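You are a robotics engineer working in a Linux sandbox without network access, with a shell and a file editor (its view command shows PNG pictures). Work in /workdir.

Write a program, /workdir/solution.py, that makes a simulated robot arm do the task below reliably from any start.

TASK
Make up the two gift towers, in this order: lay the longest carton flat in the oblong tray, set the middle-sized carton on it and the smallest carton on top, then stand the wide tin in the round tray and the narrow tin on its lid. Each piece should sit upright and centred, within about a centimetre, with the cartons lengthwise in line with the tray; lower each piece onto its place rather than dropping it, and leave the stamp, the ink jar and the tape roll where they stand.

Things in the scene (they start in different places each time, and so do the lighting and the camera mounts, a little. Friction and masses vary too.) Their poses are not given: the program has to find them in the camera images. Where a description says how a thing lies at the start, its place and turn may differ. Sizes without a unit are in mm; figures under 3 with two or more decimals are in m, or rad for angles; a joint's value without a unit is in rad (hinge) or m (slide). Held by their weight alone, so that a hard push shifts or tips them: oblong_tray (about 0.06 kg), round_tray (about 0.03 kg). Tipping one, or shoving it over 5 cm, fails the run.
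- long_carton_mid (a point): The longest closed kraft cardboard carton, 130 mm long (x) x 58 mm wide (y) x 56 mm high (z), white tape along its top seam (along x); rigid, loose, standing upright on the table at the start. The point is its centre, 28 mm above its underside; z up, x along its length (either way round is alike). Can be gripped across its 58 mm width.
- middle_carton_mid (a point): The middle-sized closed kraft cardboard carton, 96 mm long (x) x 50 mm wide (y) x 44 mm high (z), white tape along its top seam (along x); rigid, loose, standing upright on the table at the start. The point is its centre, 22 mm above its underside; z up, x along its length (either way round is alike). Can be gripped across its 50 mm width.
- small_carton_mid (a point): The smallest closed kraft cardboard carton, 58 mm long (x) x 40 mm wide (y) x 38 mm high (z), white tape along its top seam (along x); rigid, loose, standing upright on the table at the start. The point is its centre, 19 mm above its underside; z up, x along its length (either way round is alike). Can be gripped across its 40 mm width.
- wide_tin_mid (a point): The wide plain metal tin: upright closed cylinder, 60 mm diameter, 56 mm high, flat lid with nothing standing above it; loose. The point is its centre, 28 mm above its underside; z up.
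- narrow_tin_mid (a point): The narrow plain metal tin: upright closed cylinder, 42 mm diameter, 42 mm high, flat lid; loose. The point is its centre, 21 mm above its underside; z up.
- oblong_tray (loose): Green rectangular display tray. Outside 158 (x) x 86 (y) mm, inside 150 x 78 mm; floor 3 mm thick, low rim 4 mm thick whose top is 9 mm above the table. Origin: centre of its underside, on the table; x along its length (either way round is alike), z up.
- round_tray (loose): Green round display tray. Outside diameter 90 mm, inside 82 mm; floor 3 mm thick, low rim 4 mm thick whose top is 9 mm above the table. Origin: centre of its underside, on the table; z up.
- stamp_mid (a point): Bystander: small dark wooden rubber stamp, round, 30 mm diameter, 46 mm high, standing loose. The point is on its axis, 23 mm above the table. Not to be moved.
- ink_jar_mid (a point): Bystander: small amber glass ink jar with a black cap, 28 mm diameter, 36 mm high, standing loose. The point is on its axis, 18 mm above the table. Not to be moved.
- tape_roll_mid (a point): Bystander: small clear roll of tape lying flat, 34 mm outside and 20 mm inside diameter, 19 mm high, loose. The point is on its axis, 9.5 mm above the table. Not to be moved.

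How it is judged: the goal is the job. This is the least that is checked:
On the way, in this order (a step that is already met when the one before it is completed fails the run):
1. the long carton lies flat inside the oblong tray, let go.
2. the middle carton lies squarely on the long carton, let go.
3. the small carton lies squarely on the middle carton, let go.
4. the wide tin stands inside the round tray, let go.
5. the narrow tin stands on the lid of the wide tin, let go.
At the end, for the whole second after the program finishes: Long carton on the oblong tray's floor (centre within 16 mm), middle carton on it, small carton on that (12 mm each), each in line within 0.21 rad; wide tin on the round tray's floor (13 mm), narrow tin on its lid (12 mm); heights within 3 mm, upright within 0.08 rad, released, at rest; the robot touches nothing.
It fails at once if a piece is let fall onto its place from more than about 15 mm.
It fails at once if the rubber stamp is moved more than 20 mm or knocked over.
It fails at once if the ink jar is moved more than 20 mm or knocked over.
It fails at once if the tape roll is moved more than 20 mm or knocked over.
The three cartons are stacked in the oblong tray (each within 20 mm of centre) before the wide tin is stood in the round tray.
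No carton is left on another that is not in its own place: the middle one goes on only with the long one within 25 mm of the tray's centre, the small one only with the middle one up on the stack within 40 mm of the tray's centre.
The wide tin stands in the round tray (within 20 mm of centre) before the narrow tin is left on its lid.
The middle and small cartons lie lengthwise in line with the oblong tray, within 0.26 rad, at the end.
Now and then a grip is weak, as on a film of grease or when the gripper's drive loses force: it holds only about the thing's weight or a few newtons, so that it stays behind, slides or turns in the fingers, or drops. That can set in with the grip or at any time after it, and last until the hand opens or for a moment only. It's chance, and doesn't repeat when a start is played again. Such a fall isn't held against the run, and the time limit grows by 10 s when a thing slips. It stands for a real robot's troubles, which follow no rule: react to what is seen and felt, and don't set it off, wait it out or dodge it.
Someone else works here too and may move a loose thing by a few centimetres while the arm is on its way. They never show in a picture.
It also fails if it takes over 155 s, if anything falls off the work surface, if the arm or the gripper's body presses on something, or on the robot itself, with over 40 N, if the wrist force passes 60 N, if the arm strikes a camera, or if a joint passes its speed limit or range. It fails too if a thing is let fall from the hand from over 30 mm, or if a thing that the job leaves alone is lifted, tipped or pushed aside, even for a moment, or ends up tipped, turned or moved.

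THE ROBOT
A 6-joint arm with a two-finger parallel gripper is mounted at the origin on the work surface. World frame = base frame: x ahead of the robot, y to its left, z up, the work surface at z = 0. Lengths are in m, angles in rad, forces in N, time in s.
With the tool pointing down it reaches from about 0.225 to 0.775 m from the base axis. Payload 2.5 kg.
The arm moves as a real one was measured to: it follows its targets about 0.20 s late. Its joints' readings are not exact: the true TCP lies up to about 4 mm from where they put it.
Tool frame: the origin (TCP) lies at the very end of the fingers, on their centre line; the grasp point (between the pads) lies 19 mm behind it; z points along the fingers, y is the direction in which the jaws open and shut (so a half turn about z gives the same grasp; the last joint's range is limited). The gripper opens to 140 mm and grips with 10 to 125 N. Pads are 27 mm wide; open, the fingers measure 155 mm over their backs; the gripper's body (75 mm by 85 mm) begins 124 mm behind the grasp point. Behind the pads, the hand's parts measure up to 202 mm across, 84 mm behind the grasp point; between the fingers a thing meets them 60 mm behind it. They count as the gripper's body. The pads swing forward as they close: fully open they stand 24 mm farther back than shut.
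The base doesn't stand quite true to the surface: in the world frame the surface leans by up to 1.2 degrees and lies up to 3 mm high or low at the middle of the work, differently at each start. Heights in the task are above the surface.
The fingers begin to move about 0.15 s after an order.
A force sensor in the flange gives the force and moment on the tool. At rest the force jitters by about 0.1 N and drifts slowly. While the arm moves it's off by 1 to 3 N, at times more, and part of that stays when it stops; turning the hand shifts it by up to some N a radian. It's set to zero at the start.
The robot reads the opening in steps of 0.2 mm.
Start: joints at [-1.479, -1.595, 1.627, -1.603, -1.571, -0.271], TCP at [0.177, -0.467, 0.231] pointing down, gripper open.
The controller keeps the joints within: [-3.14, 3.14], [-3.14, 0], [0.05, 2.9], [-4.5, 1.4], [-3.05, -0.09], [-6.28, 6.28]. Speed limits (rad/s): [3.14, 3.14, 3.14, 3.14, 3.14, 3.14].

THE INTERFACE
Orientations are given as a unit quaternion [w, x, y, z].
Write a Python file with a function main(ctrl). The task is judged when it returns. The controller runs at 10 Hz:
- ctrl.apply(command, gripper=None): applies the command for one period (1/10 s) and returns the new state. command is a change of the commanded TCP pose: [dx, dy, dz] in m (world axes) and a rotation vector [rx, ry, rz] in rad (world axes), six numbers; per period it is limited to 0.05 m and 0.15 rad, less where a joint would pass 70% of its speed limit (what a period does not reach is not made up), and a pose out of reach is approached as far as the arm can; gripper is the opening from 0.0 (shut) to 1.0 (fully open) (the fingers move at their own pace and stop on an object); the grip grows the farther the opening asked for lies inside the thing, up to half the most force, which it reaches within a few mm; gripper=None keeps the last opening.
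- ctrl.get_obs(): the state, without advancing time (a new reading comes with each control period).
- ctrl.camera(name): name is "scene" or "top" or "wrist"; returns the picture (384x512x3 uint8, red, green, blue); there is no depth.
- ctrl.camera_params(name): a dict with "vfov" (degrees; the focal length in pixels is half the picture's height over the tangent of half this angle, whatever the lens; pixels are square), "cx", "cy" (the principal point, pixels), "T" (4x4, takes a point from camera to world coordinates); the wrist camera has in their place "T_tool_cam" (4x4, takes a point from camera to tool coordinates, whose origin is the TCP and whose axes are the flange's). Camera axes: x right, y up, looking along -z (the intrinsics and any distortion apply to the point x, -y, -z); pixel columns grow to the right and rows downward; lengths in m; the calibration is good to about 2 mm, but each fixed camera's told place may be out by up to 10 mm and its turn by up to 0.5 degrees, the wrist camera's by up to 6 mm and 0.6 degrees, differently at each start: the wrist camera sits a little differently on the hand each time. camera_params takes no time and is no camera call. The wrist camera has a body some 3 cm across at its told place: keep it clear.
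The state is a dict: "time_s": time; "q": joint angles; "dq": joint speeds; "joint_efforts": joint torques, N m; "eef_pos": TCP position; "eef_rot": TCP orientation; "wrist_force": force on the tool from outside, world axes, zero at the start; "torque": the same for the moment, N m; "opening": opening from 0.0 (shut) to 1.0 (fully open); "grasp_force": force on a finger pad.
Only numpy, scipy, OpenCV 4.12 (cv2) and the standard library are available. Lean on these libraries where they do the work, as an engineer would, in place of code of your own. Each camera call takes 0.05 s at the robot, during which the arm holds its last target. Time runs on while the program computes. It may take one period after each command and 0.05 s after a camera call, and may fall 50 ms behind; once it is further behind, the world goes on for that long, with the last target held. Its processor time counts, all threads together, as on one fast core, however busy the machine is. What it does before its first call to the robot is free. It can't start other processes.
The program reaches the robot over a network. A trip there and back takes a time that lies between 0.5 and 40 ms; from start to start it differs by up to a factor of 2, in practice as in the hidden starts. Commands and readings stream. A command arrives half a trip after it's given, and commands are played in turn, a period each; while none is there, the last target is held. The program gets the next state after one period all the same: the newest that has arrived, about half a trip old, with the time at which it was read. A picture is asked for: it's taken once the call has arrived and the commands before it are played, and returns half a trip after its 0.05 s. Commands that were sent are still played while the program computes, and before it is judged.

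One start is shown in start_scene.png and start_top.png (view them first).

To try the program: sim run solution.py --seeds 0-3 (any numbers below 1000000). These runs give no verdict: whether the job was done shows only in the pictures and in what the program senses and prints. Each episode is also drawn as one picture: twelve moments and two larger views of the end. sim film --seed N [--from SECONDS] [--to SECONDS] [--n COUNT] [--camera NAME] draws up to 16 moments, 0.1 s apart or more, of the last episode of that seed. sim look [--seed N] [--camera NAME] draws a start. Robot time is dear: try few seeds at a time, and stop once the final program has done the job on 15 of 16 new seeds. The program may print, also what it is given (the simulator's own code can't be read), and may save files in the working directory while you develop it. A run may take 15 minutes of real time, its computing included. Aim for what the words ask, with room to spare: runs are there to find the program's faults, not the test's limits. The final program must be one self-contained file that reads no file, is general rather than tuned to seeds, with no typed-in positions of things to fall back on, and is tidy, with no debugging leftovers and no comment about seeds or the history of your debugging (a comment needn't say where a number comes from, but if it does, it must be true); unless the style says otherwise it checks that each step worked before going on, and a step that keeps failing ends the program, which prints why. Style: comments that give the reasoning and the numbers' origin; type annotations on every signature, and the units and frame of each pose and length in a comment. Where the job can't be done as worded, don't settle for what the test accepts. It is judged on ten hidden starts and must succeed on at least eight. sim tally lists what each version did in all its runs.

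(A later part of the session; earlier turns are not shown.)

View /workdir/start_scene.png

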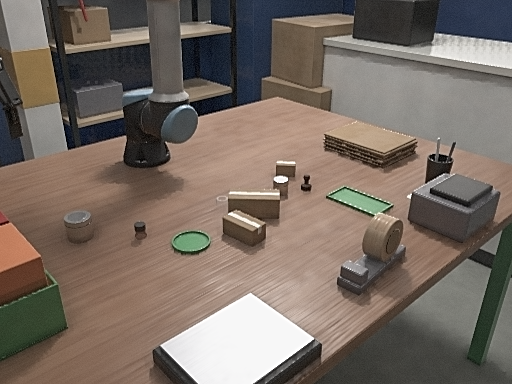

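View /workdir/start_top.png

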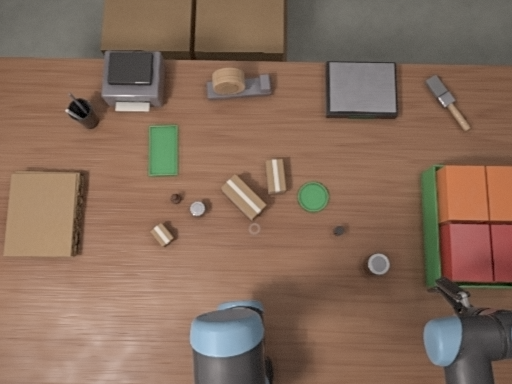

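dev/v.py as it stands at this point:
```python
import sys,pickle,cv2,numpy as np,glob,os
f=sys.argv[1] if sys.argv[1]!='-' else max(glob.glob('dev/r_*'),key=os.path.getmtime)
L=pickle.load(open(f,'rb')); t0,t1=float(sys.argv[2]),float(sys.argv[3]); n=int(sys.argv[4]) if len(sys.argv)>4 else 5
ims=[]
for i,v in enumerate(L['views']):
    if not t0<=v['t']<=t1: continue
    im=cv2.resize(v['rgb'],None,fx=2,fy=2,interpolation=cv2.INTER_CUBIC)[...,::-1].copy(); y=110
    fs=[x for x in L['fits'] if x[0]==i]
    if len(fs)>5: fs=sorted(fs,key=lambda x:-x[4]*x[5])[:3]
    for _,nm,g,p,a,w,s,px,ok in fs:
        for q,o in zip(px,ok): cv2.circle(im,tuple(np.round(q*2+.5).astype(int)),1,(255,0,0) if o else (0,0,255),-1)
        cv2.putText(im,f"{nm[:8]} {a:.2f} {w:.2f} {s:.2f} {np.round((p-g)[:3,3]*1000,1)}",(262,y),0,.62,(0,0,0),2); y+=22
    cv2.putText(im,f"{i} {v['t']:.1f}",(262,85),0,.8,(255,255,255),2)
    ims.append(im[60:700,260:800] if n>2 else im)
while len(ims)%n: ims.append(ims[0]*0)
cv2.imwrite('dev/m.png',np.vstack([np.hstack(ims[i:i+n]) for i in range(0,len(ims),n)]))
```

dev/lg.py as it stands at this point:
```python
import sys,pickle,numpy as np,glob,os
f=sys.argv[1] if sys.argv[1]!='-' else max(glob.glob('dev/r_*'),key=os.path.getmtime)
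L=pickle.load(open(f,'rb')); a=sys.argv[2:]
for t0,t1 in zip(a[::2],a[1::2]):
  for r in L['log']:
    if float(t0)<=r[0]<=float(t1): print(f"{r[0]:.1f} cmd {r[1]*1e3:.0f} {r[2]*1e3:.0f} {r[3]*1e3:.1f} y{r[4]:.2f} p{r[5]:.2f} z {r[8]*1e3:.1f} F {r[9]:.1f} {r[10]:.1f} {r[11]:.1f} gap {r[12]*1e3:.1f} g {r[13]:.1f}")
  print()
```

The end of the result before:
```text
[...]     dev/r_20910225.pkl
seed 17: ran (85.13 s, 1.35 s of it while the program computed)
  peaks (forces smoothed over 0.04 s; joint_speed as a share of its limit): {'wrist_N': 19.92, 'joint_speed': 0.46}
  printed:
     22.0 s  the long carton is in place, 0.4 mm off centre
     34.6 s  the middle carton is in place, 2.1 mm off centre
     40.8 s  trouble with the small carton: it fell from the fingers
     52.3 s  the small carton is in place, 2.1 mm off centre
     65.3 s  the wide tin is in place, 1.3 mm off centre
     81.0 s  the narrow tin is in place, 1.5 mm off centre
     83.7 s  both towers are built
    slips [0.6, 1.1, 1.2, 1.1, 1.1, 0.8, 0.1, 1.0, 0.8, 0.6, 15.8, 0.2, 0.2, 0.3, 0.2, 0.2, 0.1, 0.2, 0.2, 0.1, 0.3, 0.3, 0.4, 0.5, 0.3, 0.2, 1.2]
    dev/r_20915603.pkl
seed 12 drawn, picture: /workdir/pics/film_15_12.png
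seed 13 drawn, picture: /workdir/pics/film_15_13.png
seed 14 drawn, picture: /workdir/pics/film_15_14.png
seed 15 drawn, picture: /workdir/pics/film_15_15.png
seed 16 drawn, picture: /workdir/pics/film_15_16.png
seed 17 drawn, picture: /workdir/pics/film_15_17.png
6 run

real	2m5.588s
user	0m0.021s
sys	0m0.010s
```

```bash
cd /workdir; python3 dev/v.py dev/r_20844000.pkl 9 41 5; cp dev/m.png dev/z.png; python3 dev/v.py dev/r_20863955.pkl 42 58 5;  python3 dev/lg.py dev/r_20844000.pkl 15 24 29 33.5;  python3 dev/lg.py dev/r_20863955.pkl 43.5 47.3
```

View /workdir/dev/z.png

View /workdir/dev/m.png

```text
15.0 cmd 361 290 83.7 y-0.28 p0.00 z 84.0 F -2.6 0.4 -1.7 gap 56.1 g 62.7
15.1 cmd 377 300 83.7 y-0.29 p0.00 z 83.9 F -2.7 -0.3 -1.8 gap 56.1 g 62.7
15.2 cmd 395 309 83.7 y-0.29 p0.00 z 84.1 F -2.8 -0.4 -2.3 gap 56.1 g 62.7
15.3 cmd 412 317 83.7 y-0.30 p0.00 z 84.1 F -2.8 -0.2 -1.6 gap 56.1 g 62.7
15.4 cmd 431 324 83.7 y-0.30 p0.00 z 84.1 F -2.7 0.1 -1.0 gap 56.1 g 62.7
15.5 cmd 449 330 83.7 y-0.30 p0.00 z 84.2 F -3.1 0.6 -2.0 gap 56.1 g 62.7
15.6 cmd 468 336 83.7 y-0.31 p0.00 z 84.1 F -3.1 0.6 -1.5 gap 56.1 g 62.7
15.8 cmd 468 336 89.6 y-0.31 p0.00 z 83.6 F -1.5 0.6 -2.3 gap 56.1 g 62.7
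15.9 cmd 461 333 93.7 y-0.31 p0.00 z 85.2 F -1.8 -0.2 -2.1 gap 56.1 g 62.7
16.0 cmd 444 328 93.7 y-0.30 p0.00 z 88.7 F -1.5 0.1 -2.2 gap 56.1 g 62.7
16.1 cmd 427 323 93.7 y-0.30 p0.00 z 91.5 F -1.3 0.3 -1.8 gap 56.1 g 62.7
16.2 cmd 411 316 93.7 y-0.30 p0.00 z 92.8 F -1.6 0.8 -2.2 gap 56.1 g 62.7
16.3 cmd 400 312 93.7 y-0.29 p0.00 z 93.5 F -2.4 0.9 -2.4 gap 56.1 g 62.7
16.4 cmd 395 309 93.7 y-0.29 p0.00 z 93.7 F -2.5 -0.1 -2.2 gap 56.1 g 62.7
16.5 cmd 395 309 93.7 y-0.29 p0.00 z 93.8 F -3.2 0.2 -2.2 gap 56.1 g 62.7
16.6 cmd 395 309 93.7 y-0.29 p0.00 z 93.7 F -2.6 -0.3 -1.6 gap 56.1 g 62.7
16.7 cmd 395 309 93.7 y-0.29 p0.00 z 93.7 F -2.6 -0.1 -1.9 gap 56.1 g 62.7
16.8 cmd 395 309 93.7 y-0.29 p0.00 z 93.6 F -2.4 -0.0 -1.8 gap 56.1 g 62.7
16.9 cmd 395 309 93.7 y-0.29 p0.00 z 93.5 F -2.2 -0.3 -2.0 gap 56.1 g 62.7
17.0 cmd 395 309 91.2 y-0.29 p0.00 z 93.5 F -2.1 -0.3 -1.8 gap 56.1 g 62.7
17.1 cmd 395 309 88.7 y-0.29 p0.00 z 92.8 F -2.0 0.1 -1.7 gap 56.1 g 62.7
17.2 cmd 395 309 86.3 y-0.29 p0.00 z 91.0 F -2.4 0.1 -1.8 gap 56.1 g 62.7
17.3 cmd 395 309 83.8 y-0.29 p0.00 z 88.8 F -2.7 -0.3 -1.9 gap 56.1 g 62.7
17.4 cmd 395 309 81.3 y-0.29 p0.00 z 86.5 F -2.9 -0.2 -2.0 gap 56.1 g 62.7
17.5 cmd 395 309 78.8 y-0.29 p0.00 z 84.1 F -2.6 0.0 -1.7 gap 56.1 g 62.7
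17.6 cmd 395 309 76.4 y-0.29 p0.00 z 81.6 F -2.8 0.2 -1.6 gap 56.1 g 62.7
17.7 cmd 395 309 73.9 y-0.29 p0.00 z 79.1 F -2.3 -0.2 -2.0 gap 56.1 g 62.7
17.8 cmd 395 309 71.4 y-0.29 p0.00 z 76.7 F -2.6 0.1 -2.0 gap 56.1 g 62.7
17.9 cmd 395 309 69.0 y-0.29 p0.00 z 74.2 F -2.7 -0.0 -1.4 gap 56.1 g 62.7
18.0 cmd 395 309 66.5 y-0.29 p0.00 z 71.7 F -2.8 0.1 -1.3 gap 56.1 g 62.7
18.1 cmd 395 309 64.0 y-0.29 p0.00 z 69.3 F -2.7 -0.6 -1.5 gap 56.1 g 62.7
18.2 cmd 395 309 61.5 y-0.29 p0.00 z 66.8 F -2.2 -0.4 -1.9 gap 56.1 g 62.7
18.3 cmd 395 309 59.1 y-0.29 p0.00 z 64.3 F -2.4 -0.0 -1.5 gap 56.1 g 62.7
18.4 cmd 395 309 59.1 y-0.29 p0.00 z 61.8 F -2.4 -0.4 -2.0 gap 56.1 g 62.7
18.5 cmd 395 309 58.1 y-0.29 p0.00 z 60.1 F -2.5 -0.1 -1.9 gap 56.1 g 62.7
18.6 cmd 395 309 57.1 y-0.29 p0.00 z 59.0 F -2.7 -0.0 -1.7 gap 56.1 g 62.7
18.7 cmd 395 309 56.1 y-0.29 p0.00 z 58.1 F -2.5 -0.1 -1.8 gap 56.1 g 62.7
18.8 cmd 395 309 55.1 y-0.29 p0.00 z 57.1 F -2.5 0.4 -1.6 gap 56.1 g 62.7
18.9 cmd 395 309 54.2 y-0.29 p0.00 z 56.1 F -2.7 0.1 -1.6 gap 56.1 g 62.7
19.0 cmd 395 309 53.2 y-0.29 p0.00 z 55.1 F -2.8 0.0 -1.7 gap 56.1 g 62.7
19.1 cmd 395 309 52.2 y-0.29 p0.00 z 54.1 F -2.8 0.1 -1.9 gap 56.1 g 62.7
19.2 cmd 395 309 51.2 y-0.29 p0.00 z 53.2 F -2.7 -0.2 -1.7 gap 56.1 g 62.7
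19.3 cmd 395 309 50.3 y-0.29 p0.00 z 52.2 F -2.8 0.1 -1.6 gap 56.1 g 62.7
19.4 cmd 395 309 49.3 y-0.29 p0.00 z 51.2 F -3.0 0.2 -1.7 gap 56.1 g 62.7
19.5 cmd 395 309 48.3 y-0.29 p0.00 z 50.2 F -2.5 0.3 -1.7 gap 56.1 g 62.7
19.6 cmd 395 309 47.3 y-0.29 p0.00 z 49.3 F -2.6 -0.0 -1.8 gap 56.1 g 62.7
19.7 cmd 395 309 46.3 y-0.29 p0.00 z 48.3 F -2.5 -0.0 -1.6 gap 56.1 g 62.7
19.8 cmd 395 309 45.4 y-0.29 p0.00 z 47.3 F -2.8 0.2 -1.8 gap 56.1 g 62.7
19.9 cmd 395 309 44.4 y-0.29 p0.00 z 46.4 F -2.6 0.0 -1.6 gap 56.1 g 62.7
20.0 cmd 395 309 43.4 y-0.29 p0.00 z 45.4 F -2.5 -0.2 -1.9 gap 56.1 g 62.7
20.1 cmd 395 309 42.4 y-0.29 p0.00 z 44.4 F -2.7 0.0 -1.8 gap 56.1 g 62.7
20.2 cmd 395 309 41.5 y-0.29 p0.00 z 43.4 F -2.5 -0.1 -1.7 gap 56.1 g 62.7
20.3 cmd 395 309 40.5 y-0.29 p0.00 z 42.4 F -2.4 0.3 -2.0 gap 56.1 g 62.7
20.4 cmd 395 309 39.5 y-0.29 p0.00 z 41.5 F -2.4 0.1 -1.9 gap 56.1 g 62.7
20.5 cmd 395 309 38.5 y-0.29 p0.00 z 40.5 F -2.6 0.0 -1.7 gap 56.1 g 62.7
20.6 cmd 395 309 37.5 y-0.29 p0.00 z 39.5 F -2.6 -0.3 -1.7 gap 56.1 g 62.7
20.7 cmd 395 309 36.6 y-0.29 p0.00 z 38.5 F -2.5 -0.4 -1.7 gap 56.1 g 62.7
20.8 cmd 395 309 35.6 y-0.29 p0.00 z 37.6 F -2.5 -0.2 -1.7 gap 56.1 g 62.7
20.9 cmd 395 309 34.6 y-0.29 p0.00 z 36.6 F -2.6 -0.3 -1.9 gap 56.1 g 62.7
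21.0 cmd 395 309 33.6 y-0.29 p0.00 z 35.6 F -2.7 0.0 -2.0 gap 56.1 g 62.7
21.1 cmd 395 309 32.7 y-0.29 p0.00 z 34.6 F -2.8 -0.4 -2.0 gap 56.1 g 62.7
21.2 cmd 395 309 31.7 y-0.29 p0.00 z 33.6 F -2.5 -0.3 -1.6 gap 56.1 g 62.7
21.3 cmd 395 309 30.7 y-0.29 p0.00 z 32.7 F -2.7 -0.2 -1.5 gap 56.1 g 62.7
21.4 cmd 395 309 29.7 y-0.29 p0.00 z 31.7 F -2.3 -0.1 -1.5 gap 56.1 g 62.7
21.5 cmd 395 309 28.7 y-0.29 p0.00 z 30.7 F -2.3 0.2 -1.5 gap 56.1 g 62.7
21.6 cmd 395 309 27.8 y-0.29 p0.00 z 29.8 F -2.6 0.0 -1.9 gap 56.1 g 62.7
21.7 cmd 395 309 26.8 y-0.29 p0.00 z 28.7 F -2.8 -0.0 -1.8 gap 56.1 g 62.7
21.8 cmd 395 309 25.8 y-0.29 p0.00 z 27.8 F -2.8 0.2 -1.8 gap 56.1 g 62.7
21.9 cmd 395 309 24.8 y-0.29 p0.00 z 26.8 F -2.6 0.3 -1.7 gap 56.1 g 62.7
22.0 cmd 395 309 23.9 y-0.29 p0.00 z 25.8 F -2.6 -0.2 -1.5 gap 56.1 g 62.7
22.1 cmd 395 309 22.9 y-0.29 p0.00 z 24.8 F -2.7 -0.3 -1.8 gap 56.1 g 62.7
22.2 cmd 395 309 21.9 y-0.29 p0.00 z 23.9 F -2.7 -0.1 -1.7 gap 56.1 g 62.7
22.3 cmd 395 309 20.9 y-0.29 p0.00 z 22.9 F -2.3 -0.0 -1.5 gap 56.1 g 62.7
22.4 cmd 395 309 19.9 y-0.29 p0.00 z 21.9 F -2.3 -0.1 -1.6 gap 56.1 g 62.7
22.5 cmd 395 309 19.0 y-0.29 p0.00 z 21.0 F -2.4 0.0 -1.5 gap 56.1 g 62.7
22.6 cmd 395 309 18.0 y-0.29 p0.00 z 19.9 F -2.7 -0.2 -1.8 gap 56.1 g 62.7
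22.7 cmd 395 309 17.0 y-0.29 p0.00 z 19.0 F -2.8 -0.1 -2.0 gap 56.1 g 62.7
22.8 cmd 395 309 16.0 y-0.29 p0.00 z 18.1 F -2.6 -1.7 4.0 gap 56.1 g 63.1
22.9 cmd 395 309 18.6 y-0.29 p0.00 z 17.8 F -13.5 -7.7 26.9 gap 56.3 g 65.1
23.0 cmd 395 309 18.6 y-0.29 p0.00 z 18.0 F -5.9 -3.1 9.3 gap 56.1 g 63.6
23.1 cmd 395 309 18.6 y-0.29 p0.00 z 18.1 F -2.9 0.4 -0.5 gap 58.5 g 0.2
23.2 cmd 395 309 18.6 y-0.29 p0.00 z 18.4 F -2.7 -0.2 1.0 gap 79.4 g 0.0
23.3 cmd 395 309 18.6 y-0.29 p0.00 z 18.4 F -2.9 -0.1 0.5 gap 80.0 g 0.0
23.4 cmd 395 309 18.6 y-0.29 p0.00 z 18.5 F -2.8 0.2 0.2 gap 80.0 g 0.0
23.5 cmd 395 309 23.2 y-0.29 p0.00 z 18.6 F -2.7 -0.1 0.2 gap 80.0 g 0.0
23.6 cmd 395 309 32.3 y-0.29 p0.00 z 19.9 F -2.6 0.0 0.0 gap 80.0 g 0.0
23.7 cmd 395 309 46.1 y-0.29 p0.00 z 24.5 F -2.8 -0.2 0.2 gap 80.0 g 0.0
23.8 cmd 395 309 59.8 y-0.29 p0.00 z 33.0 F -2.5 -0.2 -0.1 gap 80.0 g 0.0
23.9 cmd 395 309 69.0 y-0.29 p0.00 z 44.6 F -2.7 0.3 0.1 gap 80.0 g 0.0

29.1 cmd 395 308 45.1 y-0.29 p0.00 z 33.6 F -3.2 -0.7 -1.9 gap 56.1 g 62.6
29.2 cmd 395 308 45.1 y-0.29 p0.00 z 39.3 F -2.9 -0.3 -1.6 gap 56.1 g 62.6
29.4 cmd 395 308 45.1 y-0.29 p0.00 z 43.9 F -2.7 -0.5 -1.9 gap 56.1 g 62.6
29.5 cmd 395 308 45.1 y-0.29 p0.00 z 44.5 F -2.5 -0.2 -2.0 gap 56.1 g 62.6
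29.6 cmd 395 308 45.1 y-0.29 p0.00 z 44.7 F -2.9 -0.1 -2.2 gap 56.1 g 62.6
29.7 cmd 395 308 45.1 y-0.29 p0.00 z 44.8 F -2.7 -0.2 -1.9 gap 56.1 g 62.6
29.8 cmd 395 308 45.1 y-0.29 p0.00 z 44.8 F -2.8 0.0 -2.0 gap 56.1 g 62.6
29.9 cmd 395 308 44.1 y-0.29 p0.00 z 44.9 F -2.5 -0.2 -1.9 gap 56.1 g 62.6
30.0 cmd 395 308 43.1 y-0.29 p0.00 z 44.6 F -2.6 0.2 -2.2 gap 56.1 g 62.6
30.1 cmd 395 308 42.1 y-0.29 p0.00 z 43.9 F -2.6 -0.1 -2.0 gap 56.1 g 62.6
30.2 cmd 395 308 41.2 y-0.29 p0.00 z 43.1 F -2.6 -0.0 -1.7 gap 56.1 g 62.6
30.3 cmd 395 308 40.2 y-0.29 p0.00 z 42.1 F -2.5 0.2 -1.7 gap 56.1 g 62.6
30.4 cmd 395 308 39.2 y-0.29 p0.00 z 41.2 F -2.6 0.1 -1.5 gap 56.1 g 62.6
30.5 cmd 395 308 38.3 y-0.29 p0.00 z 40.2 F -2.5 -0.0 -1.9 gap 56.1 g 62.6
30.6 cmd 395 308 37.3 y-0.29 p0.00 z 39.3 F -2.5 -0.1 -1.8 gap 56.1 g 62.6
30.7 cmd 395 308 36.3 y-0.29 p0.00 z 38.3 F -2.8 -0.1 -1.7 gap 56.1 g 62.6
30.8 cmd 395 308 35.4 y-0.29 p0.00 z 37.3 F -2.5 -0.1 -1.7 gap 56.1 g 62.6
30.9 cmd 395 308 34.4 y-0.29 p0.00 z 36.3 F -2.8 -0.3 -1.7 gap 56.1 g 62.6
31.0 cmd 395 308 33.4 y-0.29 p0.00 z 35.4 F -2.9 -0.3 -1.7 gap 56.1 g 62.6
31.1 cmd 395 308 32.5 y-0.29 p0.00 z 34.4 F -2.5 0.2 -1.8 gap 56.1 g 62.6
31.2 cmd 395 308 31.5 y-0.29 p0.00 z 33.4 F -2.5 0.2 -1.6 gap 56.1 g 62.6
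31.3 cmd 395 308 30.5 y-0.29 p0.00 z 32.5 F -2.5 0.2 -1.9 gap 56.1 g 62.6
31.4 cmd 395 308 29.6 y-0.29 p0.00 z 31.5 F -2.4 0.1 -1.8 gap 56.1 g 62.6
31.5 cmd 395 308 28.6 y-0.29 p0.00 z 30.5 F -2.8 -0.1 -1.8 gap 56.1 g 62.6
31.6 cmd 395 308 27.6 y-0.29 p0.00 z 29.5 F -2.6 -0.2 -1.6 gap 56.1 g 62.6
31.7 cmd 395 308 26.7 y-0.29 p0.00 z 28.6 F -2.7 -0.0 -1.5 gap 56.1 g 62.6
31.8 cmd 395 308 25.7 y-0.29 p0.00 z 27.6 F -2.7 0.2 -1.7 gap 56.1 g 62.6
31.9 cmd 395 308 24.7 y-0.29 p0.00 z 26.6 F -2.7 -0.1 -1.6 gap 56.1 g 62.6
32.0 cmd 395 308 23.8 y-0.29 p0.00 z 25.7 F -2.6 0.1 -1.4 gap 56.1 g 62.6
32.1 cmd 395 308 22.8 y-0.29 p0.00 z 24.7 F -2.4 0.0 -1.8 gap 56.1 g 62.6
32.2 cmd 395 308 21.8 y-0.29 p0.00 z 23.7 F -2.4 0.0 -1.6 gap 56.1 g 62.6
32.3 cmd 395 308 20.9 y-0.29 p0.00 z 22.8 F -2.6 -0.1 -1.5 gap 56.1 g 62.6
32.4 cmd 395 308 19.9 y-0.29 p0.00 z 21.8 F -2.6 -0.3 -2.0 gap 56.1 g 62.6
32.5 cmd 395 308 18.9 y-0.29 p0.00 z 20.9 F -2.6 -0.0 -1.7 gap 56.1 g 62.6
32.6 cmd 395 308 18.0 y-0.29 p0.00 z 19.9 F -2.5 0.3 -1.8 gap 56.1 g 62.6
32.7 cmd 395 308 17.0 y-0.29 p0.00 z 18.9 F -2.6 -0.0 -1.8 gap 56.1 g 62.6
32.8 cmd 395 308 16.0 y-0.29 p0.00 z 18.0 F -2.6 -0.2 -1.6 gap 56.1 g 62.6
32.9 cmd 395 308 15.1 y-0.29 p0.00 z 17.6 F -15.2 -6.7 27.0 gap 56.3 g 65.1
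33.0 cmd 395 308 18.1 y-0.29 p0.00 z 17.5 F -23.4 -10.9 45.1 gap 56.3 g 66.6
33.1 cmd 395 308 18.1 y-0.29 p0.00 z 17.7 F -11.7 -4.8 19.8 gap 56.3 g 64.5
33.2 cmd 395 308 18.1 y-0.29 p0.00 z 17.8 F -2.6 1.7 -0.1 gap 58.5 g 0.5
33.3 cmd 395 308 18.1 y-0.29 p0.00 z 17.9 F -2.5 0.2 0.6 gap 79.4 g 0.0
33.4 cmd 395 308 18.1 y-0.29 p0.00 z 18.0 F -2.8 0.2 0.7 gap 80.0 g 0.0
33.5 cmd 395 308 18.1 y-0.29 p0.00 z 18.1 F -2.5 0.3 0.5 gap 80.0 g 0.0

43.6 cmd 704 -129 136.5 y-0.18 p0.00 z 134.8 F 2.2 -4.2 -0.5 gap 37.4 g 61.4
43.7 cmd 704 -129 136.5 y-0.18 p0.00 z 135.6 F 1.1 -3.9 -0.8 gap 37.4 g 61.4
43.8 cmd 704 -129 136.5 y-0.18 p0.00 z 136.1 F 1.6 -3.6 -1.1 gap 37.4 g 61.4
43.9 cmd 704 -129 136.5 y-0.18 p0.00 z 136.3 F 1.7 -3.5 -1.0 gap 37.4 g 61.4
44.0 cmd 704 -129 136.5 y-0.18 p0.00 z 136.4 F 1.5 -3.2 -0.9 gap 37.4 g 61.4
44.1 cmd 705 -128 141.2 y-0.18 p0.00 z 136.5 F 1.5 -3.3 -1.2 gap 37.4 g 61.4
44.2 cmd 706 -127 145.9 y-0.19 p0.00 z 137.8 F 1.3 -3.2 -1.3 gap 37.4 g 61.4
44.4 cmd 707 -126 150.6 y-0.19 p0.00 z 141.1 F 0.9 -3.3 -1.3 gap 37.4 g 61.4
44.5 cmd 707 -126 148.5 y-0.19 p0.00 z 145.2 F 1.7 -3.6 -0.8 gap 37.4 g 61.4
44.5 cmd 707 -126 146.4 y-0.19 p0.00 z 147.8 F 1.4 -3.4 -0.8 gap 37.4 g 61.4
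44.6 cmd 707 -126 144.2 y-0.19 p0.00 z 147.6 F 1.2 -3.3 -1.0 gap 37.4 g 61.4
44.8 cmd 707 -126 142.1 y-0.19 p0.00 z 146.3 F 1.2 -3.3 -0.8 gap 37.4 g 61.4
44.9 cmd 707 -126 139.9 y-0.19 p0.00 z 144.4 F 1.0 -2.8 -0.6 gap 37.4 g 61.4
45.0 cmd 707 -126 137.8 y-0.19 p0.00 z 142.3 F 1.2 -2.9 -0.9 gap 37.4 g 61.4
45.0 cmd 707 -126 135.6 y-0.19 p0.00 z 140.2 F 1.6 -3.4 -0.8 gap 37.4 g 61.4
45.1 cmd 707 -126 135.6 y-0.19 p0.00 z 138.1 F 1.3 -3.3 -0.7 gap 37.4 g 61.4
45.2 cmd 707 -126 134.7 y-0.19 p0.00 z 136.6 F 1.6 -3.3 -0.9 gap 37.4 g 61.4
45.4 cmd 707 -126 133.8 y-0.19 p0.00 z 135.7 F 1.7 -3.1 -0.9 gap 37.4 g 61.4
45.5 cmd 707 -126 132.8 y-0.19 p0.00 z 134.8 F 1.5 -3.1 -0.6 gap 37.4 g 61.4
45.5 cmd 707 -126 131.9 y-0.19 p0.00 z 133.9 F 1.6 -3.5 -0.7 gap 37.4 g 61.4
45.6 cmd 707 -126 131.0 y-0.19 p0.00 z 132.9 F 1.6 -3.2 -0.6 gap 37.4 g 61.4
45.8 cmd 707 -126 130.0 y-0.19 p0.00 z 132.0 F 1.8 -3.5 -0.8 gap 37.4 g 61.4
45.9 cmd 707 -126 129.1 y-0.19 p0.00 z 131.0 F 1.8 -3.4 -0.7 gap 37.4 g 61.4
46.0 cmd 707 -126 128.1 y-0.19 p0.00 z 130.1 F 1.5 -3.4 -0.4 gap 37.4 g 61.4
46.0 cmd 707 -126 127.2 y-0.19 p0.00 z 129.2 F 1.8 -3.2 -0.6 gap 37.4 g 61.4
46.1 cmd 707 -126 126.3 y-0.19 p0.00 z 128.2 F 1.8 -3.3 -0.6 gap 37.4 g 61.4
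46.2 cmd 707 -126 125.3 y-0.19 p0.00 z 127.3 F 2.0 -3.3 -0.5 gap 37.4 g 61.4
46.4 cmd 707 -126 124.4 y-0.19 p0.00 z 126.4 F 1.7 -3.4 -0.4 gap 37.4 g 61.4
46.5 cmd 707 -126 123.5 y-0.19 p0.00 z 125.5 F 1.4 -3.3 -0.5 gap 37.4 g 61.4
46.5 cmd 707 -126 122.5 y-0.19 p0.00 z 124.5 F 1.5 -3.2 -0.4 gap 37.4 g 61.4
46.6 cmd 707 -126 121.6 y-0.19 p0.00 z 123.5 F 1.6 -2.9 -0.5 gap 37.4 g 61.4
46.8 cmd 707 -126 120.6 y-0.19 p0.00 z 122.6 F 1.8 -3.5 -0.5 gap 37.4 g 61.4
46.9 cmd 707 -126 120.6 y-0.19 p0.00 z 121.6 F 1.9 -3.3 -0.7 gap 37.4 g 61.4
47.0 cmd 707 -126 120.6 y-0.19 p0.00 z 121.0 F 1.7 -3.3 -0.6 gap 37.4 g 61.4
47.0 cmd 707 -126 120.6 y-0.19 p0.00 z 120.7 F 1.8 -3.1 -0.5 gap 39.8 g 9.3
47.1 cmd 707 -126 120.6 y-0.19 p0.00 z 120.7 F 1.9 -3.4 0.3 gap 53.9 g 0.0
47.2 cmd 707 -126 120.6 y-0.19 p0.00 z 120.7 F 1.6 -3.3 0.3 gap 53.9 g 0.0
```

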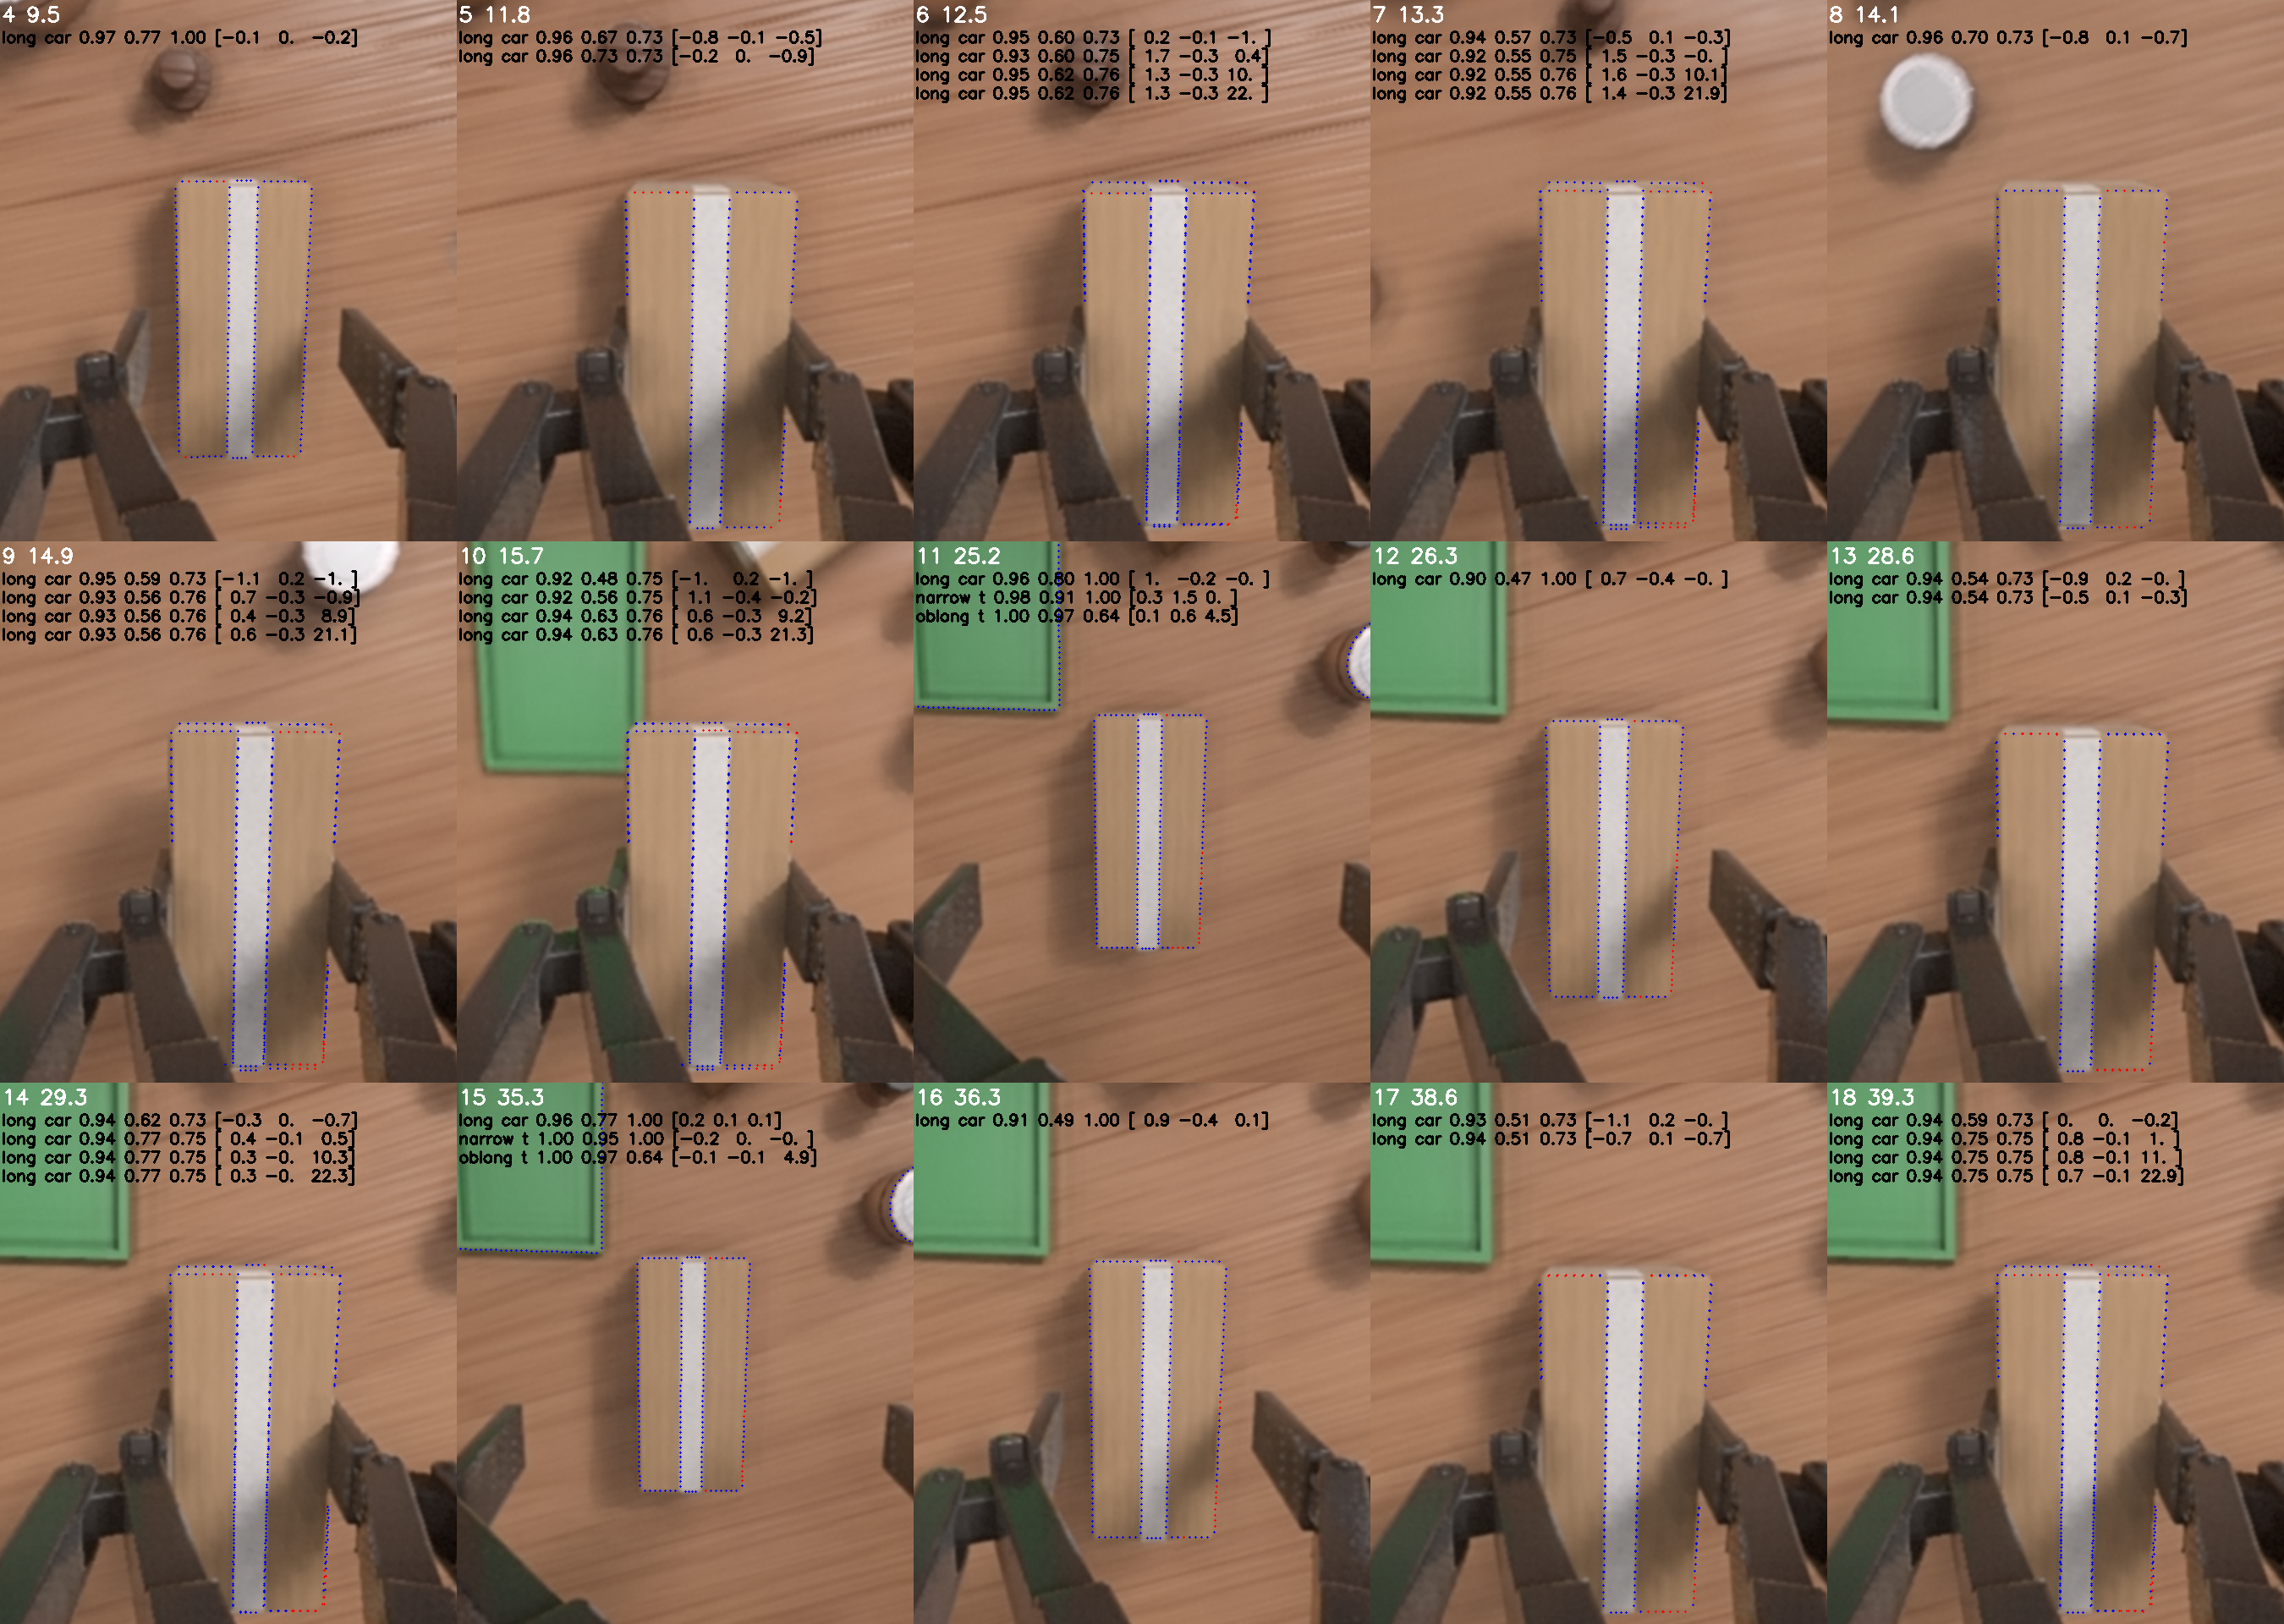

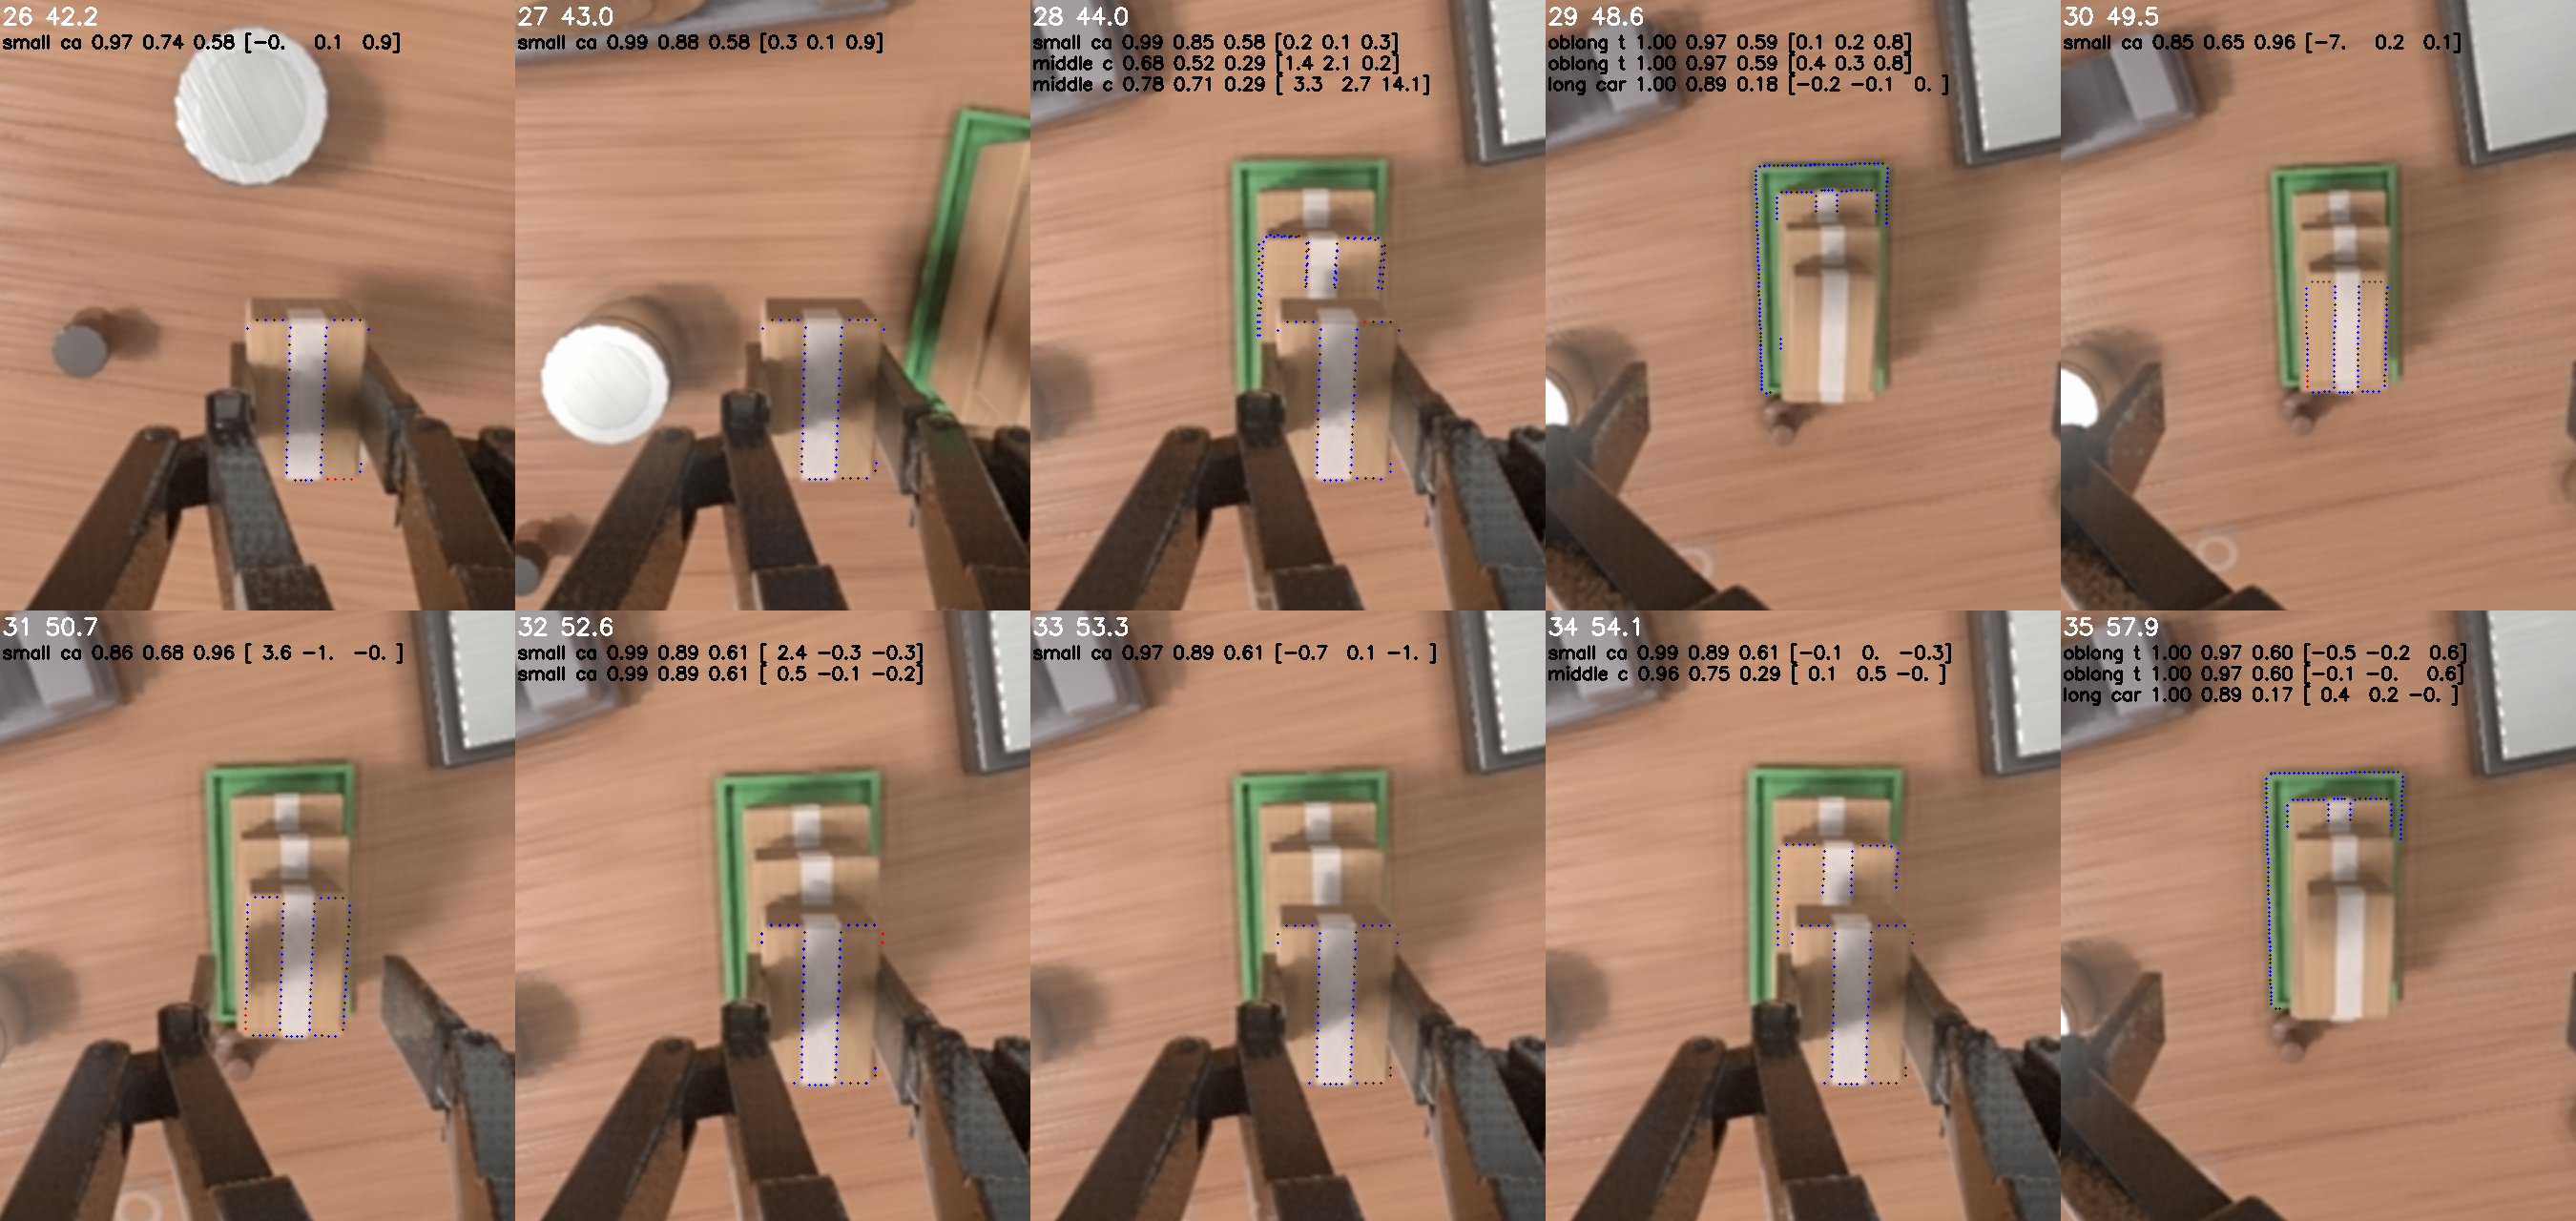

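```bash
cd /workdir; cat solution.py - > dev/probe2.py <<'E'

def main(ctrl):
    job=Job(ctrl); job.survey(); arm=job.arm
    for p in (job.pieces[0],job.pieces[4]):
        g=job.pick(p); arm.held_gap=None
        arm.follow([at_height(arm.station,arm.station[2]+.001)],.02); arm.set_gap(g.width+.003); out=[]
        for d in (0,.5,1,1.5,2,2.5,3,4,5,7):
            arm.set_gap(g.width-d/1000); out.append((d,round(arm.opening*1000,1),round(arm.state['grasp_force'],1)))
        print(out)
        d=min(out,key=lambda o:abs(o[2]-18))[0]
        arm.set_gap(g.width+.003); arm.set_gap(g.width-d/1000); out=[]
        for i in range(14):
            arm.step(at_height(arm.station,arm.station[2]-.0005)); out.append((round(arm.lift_force,1),round(arm.state['grasp_force'],1)))
            if arm.lift_force>42: break
        print(d,out); arm.step(at_height(arm.station,arm.pose[2,3]+.001))
        job.let_go(g)
E
sim run dev/probe2.py --seeds 15
```

```text
seed 15: ran (32.95 s, 0.8 s of it while the program computed)
  peaks (forces smoothed over 0.04 s; joint_speed as a share of its limit): {'wrist_N': 45.92, 'joint_speed': 0.27}
  printed:
    [(0, 58.1, 1.3), (0.5, 57.7, 7.9), (1, 57.5, 15.4), (1.5, 57.3, 23.1), (2, 57.1, 30.8), (2.5, 56.9, 38.5), (3, 56.7, 46.1), (4, 56.3, 61.2), (5, 56.3, 61.2), (7, 56.3, 61.2)]
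    1 [(3.9, 15.5), (10.3, 16.0), (21.7, 16.9), (33.4, 17.9), (37.9, 18.2), (36.8, 18.3), (35.7, 18.3), (39.0, 18.8), (40.8, 19.0), (40.8, 19.3), (44.1, 19.7)]
    [(0, 42.0, 0.5), (0.5, 41.8, 5.3), (1, 41.4, 11.0), (1.5, 41.2, 16.9), (2, 40.8, 23.0), (2.5, 40.6, 29.1), (3, 40.4, 35.3), (4, 39.8, 47.9), (5, 39.2, 60.9), (7, 39.2, 60.9)]
    1.5 [(2.7, 16.9), (6.9, 17.2), (13.6, 17.7), (21.4, 18.3), (29.2, 18.9), (37.3, 19.5), (41.3, 19.9), (44.3, 20.3)]
seed 15 drawn, picture: /workdir/pics/film_16_15.png
1 run
```

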